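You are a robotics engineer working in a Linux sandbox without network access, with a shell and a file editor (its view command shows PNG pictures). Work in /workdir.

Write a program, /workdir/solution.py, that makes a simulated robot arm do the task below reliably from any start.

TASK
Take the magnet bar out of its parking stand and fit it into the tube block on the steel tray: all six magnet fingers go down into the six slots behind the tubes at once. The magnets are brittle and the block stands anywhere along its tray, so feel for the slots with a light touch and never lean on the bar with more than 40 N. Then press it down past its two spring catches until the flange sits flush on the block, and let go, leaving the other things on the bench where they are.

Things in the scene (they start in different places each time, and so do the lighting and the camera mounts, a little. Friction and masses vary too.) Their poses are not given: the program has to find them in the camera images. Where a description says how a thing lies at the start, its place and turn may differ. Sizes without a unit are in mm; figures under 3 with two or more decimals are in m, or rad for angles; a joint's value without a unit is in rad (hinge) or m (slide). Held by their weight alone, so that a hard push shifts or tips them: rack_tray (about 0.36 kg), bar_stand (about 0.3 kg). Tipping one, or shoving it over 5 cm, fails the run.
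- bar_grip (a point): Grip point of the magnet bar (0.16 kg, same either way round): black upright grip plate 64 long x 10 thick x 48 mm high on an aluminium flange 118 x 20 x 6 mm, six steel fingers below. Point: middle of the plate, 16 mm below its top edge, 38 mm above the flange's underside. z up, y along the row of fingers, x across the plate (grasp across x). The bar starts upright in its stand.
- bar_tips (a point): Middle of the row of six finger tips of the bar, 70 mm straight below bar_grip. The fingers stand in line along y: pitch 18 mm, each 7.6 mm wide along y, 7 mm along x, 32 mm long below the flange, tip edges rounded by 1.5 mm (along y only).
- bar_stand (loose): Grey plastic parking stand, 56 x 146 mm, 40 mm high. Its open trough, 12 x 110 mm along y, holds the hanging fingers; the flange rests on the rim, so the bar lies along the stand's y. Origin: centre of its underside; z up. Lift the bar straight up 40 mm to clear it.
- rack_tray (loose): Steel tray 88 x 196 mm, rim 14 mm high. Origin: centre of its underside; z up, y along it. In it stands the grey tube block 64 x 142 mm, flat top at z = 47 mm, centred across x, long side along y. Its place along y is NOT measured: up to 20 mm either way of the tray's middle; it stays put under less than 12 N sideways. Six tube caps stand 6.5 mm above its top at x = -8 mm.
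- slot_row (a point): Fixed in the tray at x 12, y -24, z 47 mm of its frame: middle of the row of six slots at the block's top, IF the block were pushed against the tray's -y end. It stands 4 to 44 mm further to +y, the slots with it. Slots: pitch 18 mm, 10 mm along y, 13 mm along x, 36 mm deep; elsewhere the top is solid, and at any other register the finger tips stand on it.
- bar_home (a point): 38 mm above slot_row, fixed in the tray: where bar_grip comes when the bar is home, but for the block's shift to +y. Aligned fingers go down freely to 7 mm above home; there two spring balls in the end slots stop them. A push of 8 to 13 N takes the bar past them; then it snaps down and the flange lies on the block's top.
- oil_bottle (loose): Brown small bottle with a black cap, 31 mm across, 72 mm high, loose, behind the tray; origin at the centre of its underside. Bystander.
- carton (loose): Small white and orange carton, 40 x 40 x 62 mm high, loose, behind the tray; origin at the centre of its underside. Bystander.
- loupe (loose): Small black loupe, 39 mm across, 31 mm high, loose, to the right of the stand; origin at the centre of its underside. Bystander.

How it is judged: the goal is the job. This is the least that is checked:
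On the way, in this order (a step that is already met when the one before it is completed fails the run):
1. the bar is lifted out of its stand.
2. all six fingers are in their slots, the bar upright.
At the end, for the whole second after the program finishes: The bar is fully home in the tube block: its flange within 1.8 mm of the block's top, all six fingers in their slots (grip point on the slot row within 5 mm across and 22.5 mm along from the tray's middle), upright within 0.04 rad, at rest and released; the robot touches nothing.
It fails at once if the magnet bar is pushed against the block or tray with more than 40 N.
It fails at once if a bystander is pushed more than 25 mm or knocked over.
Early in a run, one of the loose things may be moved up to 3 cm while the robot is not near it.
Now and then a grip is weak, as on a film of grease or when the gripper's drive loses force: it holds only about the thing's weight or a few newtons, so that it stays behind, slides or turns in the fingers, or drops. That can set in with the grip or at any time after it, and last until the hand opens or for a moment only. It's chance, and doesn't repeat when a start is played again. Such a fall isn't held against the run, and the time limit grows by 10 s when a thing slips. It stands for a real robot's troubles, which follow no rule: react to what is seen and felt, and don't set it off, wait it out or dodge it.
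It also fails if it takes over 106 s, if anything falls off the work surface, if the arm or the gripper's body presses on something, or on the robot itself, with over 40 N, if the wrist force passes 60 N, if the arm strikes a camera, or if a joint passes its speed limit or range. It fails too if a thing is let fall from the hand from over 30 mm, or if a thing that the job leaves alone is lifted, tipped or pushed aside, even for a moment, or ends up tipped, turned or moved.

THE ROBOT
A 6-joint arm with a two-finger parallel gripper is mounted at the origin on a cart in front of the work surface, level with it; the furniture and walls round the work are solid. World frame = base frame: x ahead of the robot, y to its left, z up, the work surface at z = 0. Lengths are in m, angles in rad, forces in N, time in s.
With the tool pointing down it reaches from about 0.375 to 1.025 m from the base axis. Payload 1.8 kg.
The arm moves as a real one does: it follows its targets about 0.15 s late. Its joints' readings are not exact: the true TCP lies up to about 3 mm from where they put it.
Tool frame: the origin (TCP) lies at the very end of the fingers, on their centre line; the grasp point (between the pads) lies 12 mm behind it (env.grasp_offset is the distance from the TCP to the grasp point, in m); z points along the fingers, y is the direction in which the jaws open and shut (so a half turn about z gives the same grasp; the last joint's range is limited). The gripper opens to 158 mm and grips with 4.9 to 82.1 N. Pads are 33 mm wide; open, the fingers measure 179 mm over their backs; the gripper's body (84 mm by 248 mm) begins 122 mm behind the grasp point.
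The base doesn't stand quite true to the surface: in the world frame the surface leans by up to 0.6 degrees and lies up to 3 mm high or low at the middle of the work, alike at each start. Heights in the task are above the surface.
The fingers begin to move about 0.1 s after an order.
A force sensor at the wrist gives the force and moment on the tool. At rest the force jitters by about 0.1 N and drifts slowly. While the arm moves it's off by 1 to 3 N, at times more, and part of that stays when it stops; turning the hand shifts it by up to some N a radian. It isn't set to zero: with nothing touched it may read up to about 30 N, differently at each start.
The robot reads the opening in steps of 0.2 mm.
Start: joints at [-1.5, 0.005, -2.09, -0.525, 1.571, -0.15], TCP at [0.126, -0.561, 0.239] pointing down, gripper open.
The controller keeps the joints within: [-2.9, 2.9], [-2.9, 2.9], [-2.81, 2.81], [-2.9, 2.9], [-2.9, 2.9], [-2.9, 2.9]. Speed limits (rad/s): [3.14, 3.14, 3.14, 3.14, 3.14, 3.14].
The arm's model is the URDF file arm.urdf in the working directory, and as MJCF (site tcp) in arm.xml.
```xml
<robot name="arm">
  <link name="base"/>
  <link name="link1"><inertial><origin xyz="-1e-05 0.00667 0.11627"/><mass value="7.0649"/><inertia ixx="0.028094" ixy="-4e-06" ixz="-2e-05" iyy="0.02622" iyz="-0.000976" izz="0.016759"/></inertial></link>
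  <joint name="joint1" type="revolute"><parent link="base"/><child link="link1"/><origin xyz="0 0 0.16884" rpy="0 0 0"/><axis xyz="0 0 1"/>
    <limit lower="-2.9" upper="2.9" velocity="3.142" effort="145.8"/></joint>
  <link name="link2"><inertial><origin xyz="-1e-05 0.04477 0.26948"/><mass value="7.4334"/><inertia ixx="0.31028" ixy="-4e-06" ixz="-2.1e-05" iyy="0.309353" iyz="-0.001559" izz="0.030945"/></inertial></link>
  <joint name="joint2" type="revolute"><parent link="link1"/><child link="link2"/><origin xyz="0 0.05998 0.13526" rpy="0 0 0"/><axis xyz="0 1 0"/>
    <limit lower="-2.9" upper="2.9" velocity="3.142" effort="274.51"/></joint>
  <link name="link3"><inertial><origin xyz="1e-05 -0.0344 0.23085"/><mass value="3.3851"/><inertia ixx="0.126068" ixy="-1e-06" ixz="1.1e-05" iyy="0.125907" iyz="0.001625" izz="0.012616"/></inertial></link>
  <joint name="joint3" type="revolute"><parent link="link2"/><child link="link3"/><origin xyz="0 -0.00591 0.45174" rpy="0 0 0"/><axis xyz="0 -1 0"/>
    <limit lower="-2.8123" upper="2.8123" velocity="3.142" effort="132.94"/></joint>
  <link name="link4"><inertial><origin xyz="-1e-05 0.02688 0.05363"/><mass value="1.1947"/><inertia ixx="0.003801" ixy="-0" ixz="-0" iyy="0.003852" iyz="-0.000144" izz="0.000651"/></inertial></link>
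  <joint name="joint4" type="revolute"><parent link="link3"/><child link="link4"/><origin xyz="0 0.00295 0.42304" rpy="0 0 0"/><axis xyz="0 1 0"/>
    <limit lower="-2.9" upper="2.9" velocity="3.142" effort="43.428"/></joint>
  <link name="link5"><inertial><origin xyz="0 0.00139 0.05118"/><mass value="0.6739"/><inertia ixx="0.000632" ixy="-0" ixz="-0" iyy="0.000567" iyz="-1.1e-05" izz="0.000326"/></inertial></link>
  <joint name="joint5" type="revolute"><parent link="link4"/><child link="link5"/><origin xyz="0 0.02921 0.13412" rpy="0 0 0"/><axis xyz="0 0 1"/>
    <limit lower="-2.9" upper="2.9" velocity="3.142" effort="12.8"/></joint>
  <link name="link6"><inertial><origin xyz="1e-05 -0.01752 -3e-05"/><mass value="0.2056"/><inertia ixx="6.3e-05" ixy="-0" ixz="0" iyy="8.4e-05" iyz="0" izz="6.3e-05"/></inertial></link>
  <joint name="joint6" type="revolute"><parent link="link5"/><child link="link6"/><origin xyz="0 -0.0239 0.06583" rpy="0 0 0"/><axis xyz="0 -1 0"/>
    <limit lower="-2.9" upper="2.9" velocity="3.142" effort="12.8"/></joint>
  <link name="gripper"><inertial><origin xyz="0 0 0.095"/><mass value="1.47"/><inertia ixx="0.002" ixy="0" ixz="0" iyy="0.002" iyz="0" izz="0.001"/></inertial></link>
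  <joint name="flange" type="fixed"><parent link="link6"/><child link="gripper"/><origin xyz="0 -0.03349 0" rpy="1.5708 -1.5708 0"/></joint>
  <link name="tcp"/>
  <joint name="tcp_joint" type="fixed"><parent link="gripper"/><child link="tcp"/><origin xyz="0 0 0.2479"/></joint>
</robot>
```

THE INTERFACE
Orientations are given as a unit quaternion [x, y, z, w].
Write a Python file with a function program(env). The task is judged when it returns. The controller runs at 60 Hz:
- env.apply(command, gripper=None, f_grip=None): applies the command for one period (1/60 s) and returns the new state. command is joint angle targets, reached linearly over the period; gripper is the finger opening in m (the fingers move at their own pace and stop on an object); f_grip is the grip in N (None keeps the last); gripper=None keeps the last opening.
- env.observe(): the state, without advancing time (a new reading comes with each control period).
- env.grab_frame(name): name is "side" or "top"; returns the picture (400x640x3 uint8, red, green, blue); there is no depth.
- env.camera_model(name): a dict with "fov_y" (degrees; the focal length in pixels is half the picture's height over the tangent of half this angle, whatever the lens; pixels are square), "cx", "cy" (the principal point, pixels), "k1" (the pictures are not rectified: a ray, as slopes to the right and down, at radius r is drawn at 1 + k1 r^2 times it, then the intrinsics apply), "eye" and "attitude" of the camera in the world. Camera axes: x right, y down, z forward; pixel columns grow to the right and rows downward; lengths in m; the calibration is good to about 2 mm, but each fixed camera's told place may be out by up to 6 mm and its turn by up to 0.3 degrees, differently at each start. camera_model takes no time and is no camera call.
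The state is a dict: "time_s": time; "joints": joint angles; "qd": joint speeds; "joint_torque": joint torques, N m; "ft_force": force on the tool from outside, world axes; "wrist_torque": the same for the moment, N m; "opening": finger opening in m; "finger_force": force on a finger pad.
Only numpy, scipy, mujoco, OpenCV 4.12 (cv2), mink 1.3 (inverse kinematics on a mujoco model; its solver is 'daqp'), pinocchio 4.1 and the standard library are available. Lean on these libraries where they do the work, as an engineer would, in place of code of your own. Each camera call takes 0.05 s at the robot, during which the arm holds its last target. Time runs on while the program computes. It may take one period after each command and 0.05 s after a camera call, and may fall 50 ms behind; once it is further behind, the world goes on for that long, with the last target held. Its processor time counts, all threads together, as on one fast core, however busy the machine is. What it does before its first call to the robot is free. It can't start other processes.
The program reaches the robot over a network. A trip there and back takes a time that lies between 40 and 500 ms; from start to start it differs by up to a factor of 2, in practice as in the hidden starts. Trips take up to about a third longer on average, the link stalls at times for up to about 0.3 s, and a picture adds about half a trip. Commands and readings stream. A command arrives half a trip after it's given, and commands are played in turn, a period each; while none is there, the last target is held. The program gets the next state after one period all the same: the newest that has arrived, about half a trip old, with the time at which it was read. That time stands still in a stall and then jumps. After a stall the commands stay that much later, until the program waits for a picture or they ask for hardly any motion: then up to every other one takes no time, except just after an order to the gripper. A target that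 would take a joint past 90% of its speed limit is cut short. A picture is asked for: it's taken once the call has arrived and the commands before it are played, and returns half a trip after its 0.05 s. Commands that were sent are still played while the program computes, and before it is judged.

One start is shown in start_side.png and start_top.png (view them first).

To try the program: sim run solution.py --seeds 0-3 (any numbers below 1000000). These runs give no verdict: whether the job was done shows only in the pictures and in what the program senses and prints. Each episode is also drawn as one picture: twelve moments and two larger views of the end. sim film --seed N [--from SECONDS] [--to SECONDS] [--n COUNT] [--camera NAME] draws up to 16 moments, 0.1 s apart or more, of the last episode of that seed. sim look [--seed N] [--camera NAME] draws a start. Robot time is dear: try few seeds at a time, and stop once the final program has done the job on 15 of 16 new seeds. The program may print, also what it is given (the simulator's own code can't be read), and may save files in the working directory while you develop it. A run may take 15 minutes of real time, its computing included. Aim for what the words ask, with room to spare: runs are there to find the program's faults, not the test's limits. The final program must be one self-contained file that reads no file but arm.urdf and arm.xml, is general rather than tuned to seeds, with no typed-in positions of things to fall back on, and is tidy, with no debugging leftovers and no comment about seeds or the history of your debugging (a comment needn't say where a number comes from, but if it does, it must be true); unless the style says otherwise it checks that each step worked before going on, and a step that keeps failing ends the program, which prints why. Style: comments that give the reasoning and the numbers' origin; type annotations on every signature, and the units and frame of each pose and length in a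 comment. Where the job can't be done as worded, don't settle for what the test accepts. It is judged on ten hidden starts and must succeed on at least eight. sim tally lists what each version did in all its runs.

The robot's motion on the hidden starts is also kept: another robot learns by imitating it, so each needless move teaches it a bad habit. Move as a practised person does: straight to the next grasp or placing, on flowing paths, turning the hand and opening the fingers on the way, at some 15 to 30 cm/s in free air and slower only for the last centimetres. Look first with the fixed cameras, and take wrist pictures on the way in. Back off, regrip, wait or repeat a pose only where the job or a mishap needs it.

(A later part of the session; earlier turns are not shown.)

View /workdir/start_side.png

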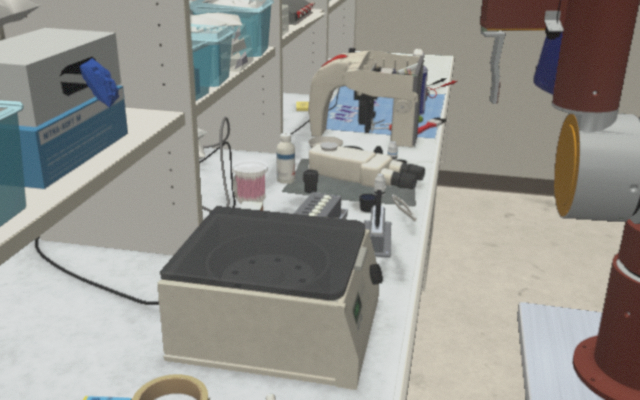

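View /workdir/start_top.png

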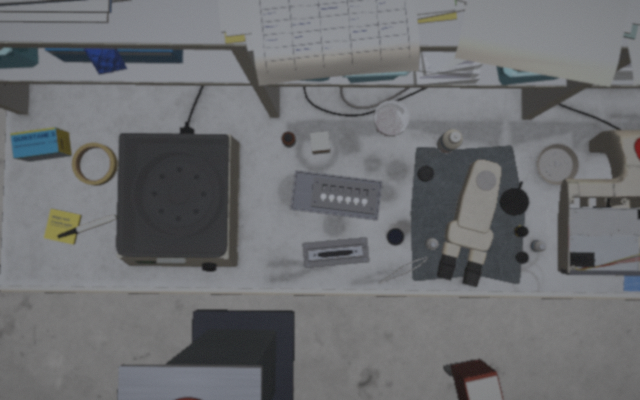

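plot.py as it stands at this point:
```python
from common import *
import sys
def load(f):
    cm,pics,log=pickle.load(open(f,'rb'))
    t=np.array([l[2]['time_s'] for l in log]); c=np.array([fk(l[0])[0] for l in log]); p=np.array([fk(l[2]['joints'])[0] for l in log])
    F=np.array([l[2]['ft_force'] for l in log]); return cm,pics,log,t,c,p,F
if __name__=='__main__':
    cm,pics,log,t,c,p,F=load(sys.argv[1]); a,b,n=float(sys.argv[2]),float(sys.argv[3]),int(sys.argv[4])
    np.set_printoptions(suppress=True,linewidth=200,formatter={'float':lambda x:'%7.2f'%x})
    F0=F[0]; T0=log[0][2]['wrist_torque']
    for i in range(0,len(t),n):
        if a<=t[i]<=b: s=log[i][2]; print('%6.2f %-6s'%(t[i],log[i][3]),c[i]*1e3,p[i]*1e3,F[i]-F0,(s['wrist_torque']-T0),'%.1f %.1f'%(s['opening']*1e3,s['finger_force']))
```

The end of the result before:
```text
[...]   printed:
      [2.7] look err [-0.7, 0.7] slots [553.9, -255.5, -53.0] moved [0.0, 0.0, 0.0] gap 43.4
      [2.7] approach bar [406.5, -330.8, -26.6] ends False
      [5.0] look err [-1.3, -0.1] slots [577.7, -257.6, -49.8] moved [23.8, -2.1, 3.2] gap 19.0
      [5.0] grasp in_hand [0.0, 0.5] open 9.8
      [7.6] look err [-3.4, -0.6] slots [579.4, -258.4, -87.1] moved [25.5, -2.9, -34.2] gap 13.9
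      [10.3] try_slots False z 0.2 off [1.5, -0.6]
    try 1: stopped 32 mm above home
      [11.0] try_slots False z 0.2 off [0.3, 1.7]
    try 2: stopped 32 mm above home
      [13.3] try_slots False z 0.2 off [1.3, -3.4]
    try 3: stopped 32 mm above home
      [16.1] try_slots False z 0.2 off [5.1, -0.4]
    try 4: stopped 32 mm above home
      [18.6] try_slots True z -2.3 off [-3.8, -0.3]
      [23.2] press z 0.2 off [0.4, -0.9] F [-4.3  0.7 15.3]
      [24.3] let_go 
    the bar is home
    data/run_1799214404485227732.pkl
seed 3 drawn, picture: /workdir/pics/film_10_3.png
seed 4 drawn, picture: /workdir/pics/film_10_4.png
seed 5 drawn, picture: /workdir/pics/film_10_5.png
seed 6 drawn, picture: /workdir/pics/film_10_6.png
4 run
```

```bash
cd /workdir; cat > t8.py <<'E'
import sys,pickle,cv2,numpy as np, solution as S
T=[]
for f in sys.argv[1:]:
    cm,pics,log=pickle.load(open(f,'rb')); cam=S.Camera(cm['top']); row=[]
    first=S.View(cam,pics[0][1]); sl=S.find_slots(first); u=cam.project(sl[:2],0.05).astype(int)
    for k,p in enumerate([p for p in pics if p[0]=='top'][-2:]):
        class E:
            def observe(s): return p[2]
        a=S.Arm(E()); a.held_width=k*(0.064 if p[2]['opening']>0.04 else 0.01)
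        c=a.tcp().apply(np.array([0,0,-S.DISC_UP])); e=S.camera_error(cam,p[1],c,p[2]['joints'][0])
        v=S.View(cam,p[1],[s+np.r_[e,0] for s in a.outline()])
        im=(v.rgb*1.2).clip(0,255); crop=lambda x,i:cv2.resize(x[u[1]-45:u[1]+55,u[0]-55:u[0]+65],None,fx=4,fy=4,interpolation=i)
        im=crop(im,cv2.INTER_CUBIC).clip(0,255).astype('uint8')[...,::-1].copy(); m=crop(v.clear,cv2.INTER_NEAREST).astype('uint8')
        cv2.drawContours(im,cv2.findContours(m,1,1)[0],-1,(0,255,0),1); row.append(im)
    T.append(np.vstack(row))
cv2.imwrite('/tmp/a.png',np.hstack(T))
E
python t8.py data/run_1799214424610218890.pkl data/run_1799214406775480087.pkl data/run_1799214392104914303.pkl data/run_1799214404485227732.pkl; python plot.py data/run_1799214404485227732.pkl 2.7 25 8
```

View /tmp/a.png

View /workdir/pics/film_10_4.png

```text
  2.99 grasp  [ 346.80 -434.92  132.12] [ 346.56 -436.74  130.71] [   0.52   -0.35    0.17] [   0.02   -0.02    0.16] 60.0 0.0
  3.12 grasp  [ 350.76 -428.21  131.54] [ 346.61 -436.69  130.66] [   0.45   -0.39    0.39] [   0.01    0.01    0.16] 60.0 0.0
  3.27 grasp  [ 360.43 -411.65  131.73] [ 347.05 -436.34  130.65] [   0.15   -0.69    0.19] [  -0.00    0.01    0.15] 60.0 0.0
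  3.41 grasp  [ 375.43 -385.91  132.22] [ 348.06 -432.83  129.55] [  -0.62   -0.36    0.03] [  -0.04    0.06    0.15] 60.0 0.0
  3.52 grasp  [ 393.65 -354.62  131.92] [ 352.97 -424.03  129.96] [   0.79   -1.97   -1.64] [  -0.08    0.03    0.16] 60.0 0.0
  3.67 grasp  [ 406.52 -330.83  114.63] [ 366.11 -402.44  131.47] [  -0.63    0.06   -1.98] [  -0.03    0.02    0.15] 60.0 0.0
  3.80 grasp  [ 406.72 -331.06   84.72] [ 381.36 -376.65  132.02] [   0.23   -0.03    0.64] [  -0.01   -0.00    0.17] 60.0 0.0
  3.92 grasp  [ 406.87 -331.23   64.62] [ 399.50 -348.24  130.71] [   2.73    1.30   -0.45] [   0.20   -0.14    0.16] 60.0 0.0
  4.06 grasp  [ 406.97 -331.34   55.81] [ 408.82 -335.65  112.21] [   0.34   -0.66    1.20] [   0.03   -0.05    0.15] 60.0 0.0
  4.20 grasp  [ 407.03 -331.41   54.74] [ 408.21 -331.54   82.28] [   0.93    0.19   -0.96] [   0.03    0.02    0.17] 60.0 0.0
  4.34 grasp  [ 407.07 -331.45   54.85] [ 408.27 -331.43   64.55] [   0.91    0.55   -0.97] [   0.04   -0.01    0.17] 60.0 0.0
  4.43 grasp  [ 407.09 -331.48   54.91] [ 408.51 -331.50   59.39] [   0.61    0.27   -0.32] [   0.05   -0.03    0.17] 60.0 0.0
  5.09 carry  [ 407.10 -331.49   54.97] [ 408.42 -331.34   55.79] [  -0.53    0.55    4.82] [   0.39    0.26    0.18] 9.8 40.0
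  5.22 carry  [ 409.48 -334.19   59.73] [ 408.48 -331.40   55.78] [  -0.59    0.84    5.81] [   0.45    0.32    0.17] 9.8 40.0
  5.37 carry  [ 408.48 -333.01   64.28] [ 408.49 -331.41   55.78] [  -0.61    0.80    6.30] [   0.46    0.34    0.18] 9.8 40.0
  5.47 carry  [ 408.29 -331.87   76.62] [ 408.49 -331.41   55.78] [  -0.55    0.88    6.16] [   0.45    0.34    0.17] 9.8 40.0
  5.65 carry  [ 408.95 -330.62   97.14] [ 406.30 -328.77   56.49] [   0.69    0.70   -2.38] [   0.08   -0.12    0.17] 9.8 40.0
  5.78 carry  [ 412.68 -329.04  124.50] [ 406.04 -329.09   64.10] [  -0.64   -1.18   -1.98] [  -0.03    0.01    0.18] 9.8 40.0
  5.91 carry  [ 435.96 -318.22  140.07] [ 406.85 -329.83   80.42] [   0.29   -0.39   -2.25] [  -0.01   -0.02    0.16] 9.8 40.0
  6.05 carry  [ 469.47 -304.30  145.96] [ 407.08 -329.91  104.15] [  -0.15   -0.30   -0.95] [   0.04    0.03    0.17] 9.8 40.0
  6.17 carry  [ 503.59 -289.94  147.81] [ 414.47 -328.63  126.36] [  -2.61   -1.05   -0.63] [  -0.05    0.31    0.17] 9.8 40.0
  6.30 carry  [ 535.46 -276.44  147.15] [ 439.27 -318.83  140.90] [  -1.06   -0.91   -1.75] [   0.01    0.14    0.18] 9.8 40.0
  6.44 carry  [ 564.29 -266.05  144.98] [ 474.54 -305.03  148.93] [  -0.06    0.23   -0.84] [  -0.04    0.05    0.20] 9.8 40.0
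  6.58 carry  [ 575.23 -257.04  127.16] [ 507.55 -290.34  149.67] [   0.84   -1.49   -2.05] [   0.06   -0.05    0.18] 9.8 40.0
  6.68 carry  [ 577.58 -257.10  113.30] [ 532.98 -279.69  148.87] [   1.65    0.20   -1.70] [   0.07   -0.08    0.19] 10.0 12.0
  6.85 carry  [ 578.22 -257.46  106.28] [ 564.66 -266.01  142.12] [   2.76    0.57    0.97] [   0.11   -0.28    0.19] 10.0 12.0
  6.98 carry  [ 578.57 -257.68  104.56] [ 571.07 -259.45  123.60] [   0.27    0.34   -3.02] [   0.12    0.07    0.19] 10.0 12.0
  7.11        [ 578.77 -257.81  104.72] [ 577.03 -260.12  114.38] [   0.53   -0.09   -0.66] [  -0.00   -0.10    0.20] 10.0 12.0
  7.20        [ 578.89 -257.88  104.84] [ 578.44 -259.82  109.51] [   1.28   -0.70   -2.16] [   0.01   -0.06    0.19] 10.0 12.0
  7.78        [ 578.96 -257.93  104.91] [ 579.26 -257.95  105.24] [   0.71   -0.16   -1.53] [   0.04   -0.01    0.18] 10.0 12.0
  7.93 try_sl [ 581.60 -259.37  106.93] [ 578.80 -257.63  104.72] [   0.64   -0.44   -1.53] [   0.04   -0.02    0.19] 10.0 12.0
  8.03 try_sl [ 582.60 -259.18  105.47] [ 578.83 -257.69  104.75] [   0.64   -0.48   -1.38] [   0.03   -0.03    0.20] 9.8 40.0
  8.20 try_sl [ 583.35 -258.84  101.79] [ 578.82 -257.69  104.68] [   0.47   -0.65   -1.31] [   0.03   -0.00    0.19] 9.8 40.0
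  8.33 try_sl [ 580.67 -256.95   95.88] [ 579.15 -257.85  104.03] [   0.13   -0.35   -1.36] [   0.04   -0.00    0.20] 9.8 40.0
  8.47 try_sl [ 581.60 -257.51   95.45] [ 581.77 -258.27  103.51] [   0.57   -0.17   -1.36] [   0.05   -0.05    0.21] 9.8 40.0
  8.60 try_sl [ 582.12 -257.83   95.87] [ 582.38 -258.09   99.86] [   0.06   -0.15   -1.70] [   0.06   -0.00    0.22] 9.8 40.0
  8.73 try_sl [ 582.42 -258.02   96.07] [ 583.13 -258.43   97.59] [   0.78   -0.43   -1.25] [   0.03   -0.04    0.22] 9.8 40.0
  8.85 try_sl [ 582.59 -258.12   95.75] [ 583.39 -258.54   97.03] [   0.64   -0.35   -1.50] [   0.04   -0.03    0.22] 9.8 40.0
  9.00 try_sl [ 582.69 -258.18   95.31] [ 583.05 -258.30   96.67] [   0.82   -0.00   -1.45] [   0.04   -0.02    0.21] 9.8 40.0
  9.13 try_sl [ 582.75 -258.22   94.85] [ 583.06 -258.33   96.55] [   0.70   -0.46   -1.35] [   0.03   -0.03    0.22] 9.8 40.0
  9.22 try_sl [ 582.78 -258.24   94.45] [ 582.86 -258.29   95.97] [   0.85   -0.78   -1.65] [   0.03   -0.03    0.22] 9.8 40.0
  9.40 try_sl [ 582.80 -258.25   93.94] [ 582.71 -258.28   95.12] [   0.94   -0.84   -1.67] [   0.02   -0.03    0.23] 9.8 40.0
  9.53 try_sl [ 582.81 -258.26   93.42] [ 582.77 -258.29   94.82] [   0.73   -0.60   -1.67] [   0.04   -0.03    0.23] 9.8 40.0
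  9.66 try_sl [ 582.81 -258.26   92.89] [ 582.77 -258.32   94.37] [   0.98   -0.65   -1.73] [   0.02   -0.03    0.21] 9.8 40.0
  9.79 try_sl [ 582.82 -258.26   92.50] [ 583.15 -258.48   94.27] [   0.53   -0.59    0.33] [   0.13    0.06    0.23] 9.8 40.0
  9.93 try_sl [ 582.82 -258.26   92.43] [ 583.55 -258.68   94.23] [  -0.16   -0.07    2.27] [   0.24    0.17    0.23] 9.8 40.0
 10.06 try_sl [ 582.82 -258.27   92.43] [ 583.95 -258.87   94.19] [  -0.66    0.16    4.90] [   0.37    0.34    0.24] 9.8 40.0
 10.18 try_sl [ 582.89 -258.36   92.88] [ 584.20 -258.98   94.17] [  -0.84    0.46    6.84] [   0.44    0.43    0.23] 9.8 40.0
 10.30 try_sl [ 582.81 -258.34   94.31] [ 584.26 -259.01   94.17] [  -0.86    0.43    7.11] [   0.48    0.48    0.25] 9.8 40.0
 10.45 try_sl [ 584.69 -259.07   98.33] [ 584.28 -259.02   94.17] [  -0.92    0.52    6.93] [   0.46    0.45    0.25] 9.8 40.0
 10.48 try_sl [ 582.44 -255.54   96.47] [ 584.28 -259.02   94.17] [  -0.88    0.52    6.96] [   0.45    0.45    0.24] 9.8 40.0
 10.69 try_sl [ 582.24 -255.27   94.59] [ 584.28 -259.03   94.17] [  -1.01    0.47    6.97] [   0.46    0.44    0.25] 9.8 40.0
 10.85 try_sl [ 582.62 -255.61   95.88] [ 584.24 -259.01   94.21] [   0.03   -0.06    5.37] [   0.31    0.20    0.24] 9.8 40.0
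 10.99 try_sl [ 582.62 -255.58   95.61] [ 582.94 -257.04   94.23] [  -0.12   -0.29    0.27] [   0.04    0.08    0.23] 9.8 40.0
 11.10 try_sl [ 583.93 -260.34  101.20] [ 583.21 -256.42   94.19] [   0.45   -1.04    1.67] [  -0.05   -0.05    0.22] 9.8 40.0
 11.27 try_sl [ 582.18 -262.30   96.88] [ 582.34 -255.37   94.34] [   0.70   -0.83   -1.22] [   0.02   -0.05    0.21] 9.8 40.0
 11.40 try_sl [ 583.25 -263.02   97.11] [ 581.67 -255.02   94.80] [   0.91   -0.51   -2.01] [   0.02   -0.09    0.22] 9.8 40.0
 11.53 try_sl [ 581.65 -261.24   95.37] [ 582.17 -255.10   97.01] [   1.51    0.51   -0.65] [   0.12   -0.12    0.22] 9.8 40.0
 11.67 try_sl [ 580.89 -260.30   94.26] [ 582.59 -259.04   98.39] [   1.56   -1.17   -1.06] [  -0.02   -0.08    0.21] 9.8 40.0
 11.79 try_sl [ 581.62 -260.50   94.85] [ 582.19 -259.89   97.78] [   0.93   -0.68   -1.07] [   0.02   -0.03    0.22] 9.8 40.0
 11.92 try_sl [ 582.04 -260.61   94.98] [ 582.02 -260.37   96.47] [   1.03   -0.55   -1.43] [   0.03   -0.03    0.22] 9.8 40.0
 12.04 try_sl [ 582.28 -260.67   94.68] [ 582.20 -260.87   95.94] [   0.37   -0.26   -1.56] [   0.04   -0.02    0.22] 9.8 40.0
 12.19 try_sl [ 582.42 -260.71   94.27] [ 582.39 -261.07   95.70] [   0.69   -0.46   -1.49] [   0.02   -0.03    0.21] 9.8 40.0
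 12.22 try_sl [ 582.50 -260.73   93.85] [ 582.46 -261.08   95.65] [   0.62   -0.40   -1.44] [   0.02   -0.04    0.22] 9.8 40.0
 12.46 try_sl [ 582.54 -260.74   93.55] [ 582.68 -261.23   94.96] [   0.61   -0.49   -1.51] [   0.03   -0.03    0.23] 9.8 40.0
 12.60 try_sl [ 582.57 -260.75   93.10] [ 582.80 -261.29   94.85] [   0.70   -0.72   -1.34] [   0.04   -0.01    0.22] 9.8 40.0
 12.71 try_sl [ 582.58 -260.75   92.94] [ 582.91 -261.39   94.63] [   0.49   -0.64   -1.41] [   0.02   -0.03    0.21] 9.8 40.0
 12.87 try_sl [ 582.59 -260.75   92.66] [ 582.98 -261.38   94.29] [  -0.26   -0.16    1.06] [   0.16    0.14    0.22] 9.8 40.0
 12.97 try_sl [ 582.60 -260.75   92.47] [ 583.24 -261.50   94.28] [   0.04   -0.28    2.13] [   0.21    0.17    0.22] 9.8 40.0
 13.12 try_sl [ 582.60 -260.76   92.46] [ 583.57 -261.66   94.23] [  -0.43    0.22    5.13] [   0.35    0.35    0.24] 9.8 40.0
 13.27 try_sl [ 582.66 -260.79   92.75] [ 583.84 -261.78   94.22] [  -0.80    0.30    6.74] [   0.42    0.43    0.25] 9.8 40.0
 13.39 try_sl [ 583.91 -261.36   96.54] [ 583.91 -261.82   94.22] [  -0.84    0.28    6.85] [   0.44    0.44    0.25] 9.8 40.0
 13.52 try_sl [ 586.52 -257.85   98.76] [ 583.92 -261.83   94.22] [  -0.73    0.31    6.94] [   0.44    0.46    0.26] 9.8 40.0
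 13.67 try_sl [ 586.79 -256.87   95.60] [ 583.92 -261.83   94.22] [  -0.82    0.31    6.94] [   0.44    0.45    0.24] 9.8 40.0
 13.80 try_sl [ 587.78 -258.02   96.49] [ 583.91 -261.83   94.23] [  -0.53    0.03    6.54] [   0.40    0.38    0.24] 9.8 40.0
 13.93 try_sl [ 587.03 -258.18   96.42] [ 583.62 -261.22   94.26] [   0.73   -1.71    2.78] [  -0.17   -0.06    0.22] 9.8 40.0
 14.05 try_sl [ 586.33 -258.12   96.08] [ 584.69 -259.61   94.33] [   0.86   -0.69   -0.22] [  -0.01   -0.04    0.22] 9.8 40.0
 14.18 try_sl [ 584.72 -257.33   94.39] [ 585.25 -258.57   94.34] [   0.77   -0.38   -1.16] [   0.00   -0.05    0.23] 9.8 40.0
 14.32 try_sl [ 584.97 -257.60   94.20] [ 585.56 -257.99   94.42] [   0.52   -0.16   -1.61] [   0.03   -0.03    0.21] 9.8 40.0
 14.45 try_sl [ 585.54 -258.01   94.24] [ 585.60 -257.75   94.37] [   0.45   -0.12   -1.46] [   0.02   -0.03    0.22] 9.8 40.0
 14.59 try_sl [ 585.86 -258.25   94.03] [ 585.61 -257.74   94.38] [   0.73   -0.28   -1.38] [   0.03   -0.04    0.22] 9.8 40.0
 14.59 try_sl [ 586.05 -258.39   93.68] [ 585.61 -257.74   94.38] [   0.73   -0.28   -1.38] [   0.03   -0.04    0.22] 9.8 40.0
 14.86 try_sl [ 586.16 -258.46   93.26] [ 585.62 -257.74   94.39] [   0.68   -0.44   -1.40] [   0.03   -0.04    0.21] 9.8 40.0
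 15.00 try_sl [ 586.22 -258.51   92.79] [ 585.62 -257.74   94.39] [   0.48   -0.37   -1.37] [   0.03   -0.05    0.22] 9.8 40.0
 15.13 try_sl [ 586.26 -258.54   92.53] [ 585.63 -257.75   94.40] [   0.82   -0.26   -1.50] [   0.03   -0.03    0.22] 9.8 40.0
 15.23 try_sl [ 586.28 -258.55   92.52] [ 586.00 -257.96   94.63] [   0.80   -0.37   -1.56] [   0.04   -0.03    0.21] 9.8 40.0
 15.40 try_sl [ 586.29 -258.56   92.53] [ 586.90 -258.52   95.35] [   0.84   -0.25   -1.74] [   0.04   -0.02    0.21] 9.8 40.0
 15.53 try_sl [ 586.30 -258.57   92.54] [ 587.37 -258.79   95.14] [   0.96   -0.69   -1.24] [   0.05   -0.06    0.22] 9.8 40.0
 15.66 try_sl [ 586.30 -258.57   92.52] [ 587.52 -258.93   94.36] [   0.87   -0.52   -0.20] [   0.00   -0.03    0.21] 9.8 40.0
 15.78 try_sl [ 586.31 -258.57   92.50] [ 587.77 -259.00   94.30] [   0.28   -0.27    2.18] [   0.17    0.14    0.23] 9.8 40.0
 15.93 try_sl [ 586.31 -258.57   92.50] [ 587.91 -259.07   94.27] [  -0.09   -0.02    4.62] [   0.28    0.27    0.22] 9.8 40.0
 16.05 try_sl [ 586.31 -258.57   92.50] [ 587.89 -259.06   94.25] [  -0.07   -0.13    6.48] [   0.25    0.22    0.23] 9.8 40.0
 16.20 try_sl [ 586.68 -258.88   95.94] [ 587.90 -259.07   94.24] [  -0.22   -0.08    6.70] [   0.27    0.25    0.23] 9.8 40.0
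 16.32 try_sl [ 582.75 -261.75   95.77] [ 587.90 -259.08   94.24] [  -0.07   -0.03    6.64] [   0.27    0.24    0.23] 9.8 40.0
 16.47 try_sl [ 581.24 -260.40   97.85] [ 587.90 -259.08   94.24] [  -0.01   -0.11    6.51] [   0.29    0.25    0.23] 9.8 40.0
 16.60 try_sl [ 579.85 -259.75   98.15] [ 587.81 -259.05   94.29] [   1.61   -0.87    3.28] [   0.03   -0.20    0.23] 9.8 40.0
 16.73 try_sl [ 579.00 -258.70   95.76] [ 584.71 -258.43   94.30] [   1.62   -1.17    0.81] [  -0.01   -0.22    0.22] 9.8 40.0
 16.87 try_sl [ 578.81 -258.18   94.55] [ 580.30 -257.35   94.80] [   0.52    0.07   -1.47] [   0.06    0.01    0.22] 9.8 40.0
 16.99 try_sl [ 579.03 -258.09   94.76] [ 579.13 -257.73   95.67] [   0.75   -0.77   -1.31] [   0.02   -0.06    0.21] 9.8 40.0
 17.05 try_sl [ 579.16 -258.03   94.65] [ 578.50 -257.66   95.06] [   0.42   -0.90   -2.04] [   0.03   -0.01    0.21] 9.8 40.0
 17.26 try_sl [ 579.23 -258.00   94.36] [ 578.30 -257.77   95.00] [   0.55   -0.16   -1.76] [   0.04   -0.02    0.21] 9.8 40.0
 17.38 try_sl [ 579.28 -257.98   93.97] [ 578.48 -257.84   95.19] [   0.78   -0.14   -1.34] [   0.02   -0.06    0.21] 9.8 40.0
 17.53 try_sl [ 579.30 -257.97   93.53] [ 578.96 -258.14   95.53] [   1.16   -0.19   -1.75] [   0.04   -0.03    0.21] 9.8 40.0
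 17.67 try_sl [ 579.32 -257.97   93.46] [ 579.39 -258.42   95.84] [   0.46   -0.20   -2.11] [   0.05   -0.01    0.22] 9.8 40.0
 17.75 try_sl [ 579.32 -257.97   93.48] [ 579.66 -258.59   96.03] [   0.95   -0.49   -1.45] [   0.03   -0.03    0.22] 9.8 40.0
 17.93 try_sl [ 579.33 -257.96   93.36] [ 579.06 -258.21   94.14] [   0.78   -0.71   -1.89] [   0.05   -0.03    0.21] 9.8 40.0
 18.03 try_sl [ 579.33 -257.96   92.87] [ 579.13 -258.28   93.72] [   0.70   -0.23   -1.65] [   0.03   -0.04    0.22] 9.8 40.0
 18.18 try_sl [ 579.33 -257.96   92.35] [ 579.18 -258.27   93.53] [   0.67   -0.44   -1.64] [   0.04   -0.02    0.22] 9.8 40.0
 18.33 try_sl [ 579.33 -257.96   91.82] [ 579.32 -258.36   93.21] [   0.51   -0.61   -1.66] [   0.04   -0.02    0.22] 9.8 40.0
 18.45 try_sl [ 579.34 -257.96   91.30] [ 579.42 -258.45   92.87] [   0.80   -0.53   -1.36] [   0.02   -0.04    0.21] 9.8 40.0
 18.57 try_sl [ 579.34 -257.96   90.82] [ 579.06 -258.19   92.08] [   0.88   -0.16   -1.79] [   0.05   -0.02    0.21] 9.8 40.0
 18.73 press  [ 579.34 -257.96   90.11] [ 579.17 -258.27   91.56] [   0.94   -0.45   -1.30] [   0.02   -0.04    0.23] 9.8 40.0
 18.85 press  [ 579.34 -257.96   88.62] [ 579.17 -258.28   91.18] [   0.51   -0.42   -1.38] [   0.03   -0.03    0.22] 9.8 40.0
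 19.00 press  [ 579.34 -257.96   87.03] [ 579.20 -258.31   90.66] [   0.39   -0.59   -1.48] [   0.03   -0.03    0.22] 9.8 40.0
 19.10 press  [ 579.34 -257.96   85.94] [ 579.30 -258.35   90.06] [   0.63   -0.53   -1.29] [   0.04   -0.04    0.21] 9.8 40.0
 19.26 press  [ 579.34 -257.96   84.81] [ 579.17 -258.27   88.18] [   0.50   -0.33   -1.80] [   0.04   -0.04    0.21] 9.8 40.0
 19.39 press  [ 579.34 -257.96   83.25] [ 579.12 -258.26   86.64] [   0.68   -0.53   -1.49] [   0.05   -0.03    0.21] 9.8 40.0
 19.52 press  [ 579.34 -257.96   81.77] [ 579.18 -258.28   85.80] [   0.61   -0.41   -1.44] [   0.03   -0.03    0.21] 9.8 40.0
 19.67 press  [ 579.34 -257.96   80.82] [ 579.30 -258.36   84.52] [   0.78   -0.42   -1.00] [   0.04   -0.03    0.21] 9.8 40.0
 19.78 press  [ 579.34 -257.96   79.54] [ 579.18 -258.29   83.04] [   1.11   -0.51   -1.54] [   0.04   -0.02    0.21] 9.8 40.0
 19.93 press  [ 579.34 -257.96   78.01] [ 579.13 -258.26   81.56] [   0.64   -0.13   -1.56] [   0.05   -0.01    0.22] 9.8 40.0
 20.06 press  [ 579.34 -257.96   76.67] [ 579.27 -258.35   80.65] [   0.86    0.02   -1.23] [   0.04   -0.03    0.22] 9.8 40.0
 20.15 press  [ 579.34 -257.96   75.65] [ 579.27 -258.34   79.77] [   0.82    0.06   -1.04] [   0.06   -0.03    0.20] 9.8 40.0
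 20.32 press  [ 579.34 -257.96   75.20] [ 579.19 -258.30   77.84] [   0.40    0.00   -1.68] [   0.03   -0.02    0.22] 9.8 40.0
 20.46 press  [ 579.34 -257.96   74.00] [ 579.03 -258.21   76.63] [   0.73   -0.17   -1.60] [   0.04   -0.01    0.22] 9.8 40.0
 20.58 press  [ 579.34 -257.96   72.50] [ 579.36 -258.39   76.61] [   0.71   -0.38   -0.86] [   0.03   -0.02    0.23] 9.8 40.0
 20.73 press  [ 579.34 -257.96   71.68] [ 579.17 -258.28   75.56] [   0.58   -0.38   -1.41] [   0.05   -0.04    0.22] 9.8 40.0
 20.87 press  [ 579.34 -257.96   70.81] [ 579.30 -258.36   74.75] [   0.75   -0.66   -1.09] [   0.03   -0.04    0.22] 9.8 40.0
 21.00 press  [ 579.34 -257.96   69.81] [ 579.20 -258.30   73.24] [   0.30   -0.44   -1.43] [   0.03   -0.03    0.22] 9.8 40.0
 21.12 press  [ 579.34 -257.96   68.33] [ 579.07 -258.23   72.09] [   0.72   -0.76   -1.52] [   0.04   -0.01    0.21] 9.8 40.0
 21.25 press  [ 579.34 -257.96   67.24] [ 579.25 -258.34   71.38] [   0.81   -0.23   -1.69] [   0.03   -0.03    0.22] 9.8 40.0
 21.37 press  [ 579.34 -257.96   66.59] [ 579.25 -258.25   70.61] [   0.63   -0.57   -1.52] [   0.00   -0.01    0.22] 9.8 40.0
 21.52 press  [ 579.34 -257.96   65.65] [ 579.64 -258.28   69.53] [   0.59   -0.72   -0.26] [  -0.08    0.01    0.23] 9.8 40.0
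 21.67 press  [ 579.34 -257.96   64.70] [ 580.29 -258.47   68.87] [  -0.26    0.16    3.18] [   0.15    0.28    0.21] 9.8 40.0
 21.77 press  [ 579.34 -257.96   64.25] [ 580.65 -258.58   68.56] [   0.03    0.03    4.47] [   0.12    0.17    0.23] 9.8 40.0
 21.93 press  [ 579.34 -257.96   63.65] [ 580.58 -258.33   67.29] [   1.58   -0.07    2.63] [  -0.06   -0.33    0.22] 9.8 40.0
 22.06 press  [ 579.35 -257.96   62.25] [ 578.06 -257.68   63.95] [   1.74   -2.73   -4.76] [  -0.67   -0.59    0.34] 9.8 40.0
 22.19 press  [ 579.36 -257.99   60.67] [ 577.47 -256.92   62.54] [   0.36   -0.69   -2.69] [  -0.17    0.06    0.22] 9.8 40.0
 22.32 press  [ 579.36 -257.99   59.07] [ 577.93 -257.02   62.50] [  -0.02   -0.44   -3.01] [  -0.03    0.09    0.23] 9.8 40.0
 22.46 press  [ 579.36 -257.99   57.91] [ 579.01 -257.25   62.32] [   0.08    0.68   -1.29] [   0.20    0.09    0.21] 9.8 40.0
 22.59 press  [ 579.45 -257.73   57.77] [ 580.42 -257.59   62.24] [  -1.17    2.16    5.07] [   0.73    0.55    0.19] 9.8 40.0
 22.73 press  [ 580.34 -257.04   59.75] [ 581.71 -258.35   62.20] [  -2.56    3.20   11.02] [   1.09    1.03    0.17] 9.8 40.0
 22.87 press  [ 580.29 -256.27   59.72] [ 582.75 -259.09   62.17] [  -3.54    3.19   15.63] [   1.29    1.38    0.20] 9.8 40.0
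 23.00 press  [ 579.86 -255.55   58.84] [ 583.01 -259.26   62.18] [  -3.76    2.75   15.84] [   1.33    1.43    0.21] 9.8 40.0
 23.12 press  [ 579.22 -255.66   58.35] [ 583.08 -259.23   62.19] [  -3.59    1.26   14.35] [   1.01    1.38    0.25] 9.8 40.0
 23.26 let_go [ 579.35 -256.53   58.60] [ 583.14 -259.18   62.20] [  -3.45    0.03   13.86] [   0.82    1.36    0.29] 9.8 40.0
 23.40 let_go [ 581.26 -257.89   60.31] [ 583.18 -259.14   62.21] [  -3.35   -0.77   13.28] [   0.66    1.27    0.32] 9.8 40.0
 23.52 let_go [ 583.17 -258.97   62.15] [ 583.16 -259.13   62.21] [  -2.72   -1.01   13.35] [   0.56    1.10    0.32] 9.8 40.0
 23.67 let_go [ 583.60 -259.28   62.58] [ 580.66 -256.68   58.87] [  -0.41    0.49   -2.61] [   0.17    0.15    0.21] 24.1 0.0
 23.77 let_go [ 583.40 -259.24   66.92] [ 581.94 -258.01   60.76] [   0.86   -1.13    1.85] [  -0.04   -0.08    0.22] 38.0 0.0
 23.93 let_go [ 583.28 -259.22   86.36] [ 581.89 -257.87   60.42] [   0.84   -0.49   -0.28] [  -0.00   -0.03    0.23] 39.9 0.0
 24.05 let_go [ 583.21 -259.21  112.15] [ 583.49 -258.70   61.70] [   1.37   -0.54    0.18] [   0.01   -0.07    0.21] 40.1 0.0
 24.20 let_go [ 583.17 -259.20  127.97] [ 580.36 -256.97   63.32] [  -0.22   -0.41   -2.56] [   0.05    0.03    0.21] 40.1 0.0
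```

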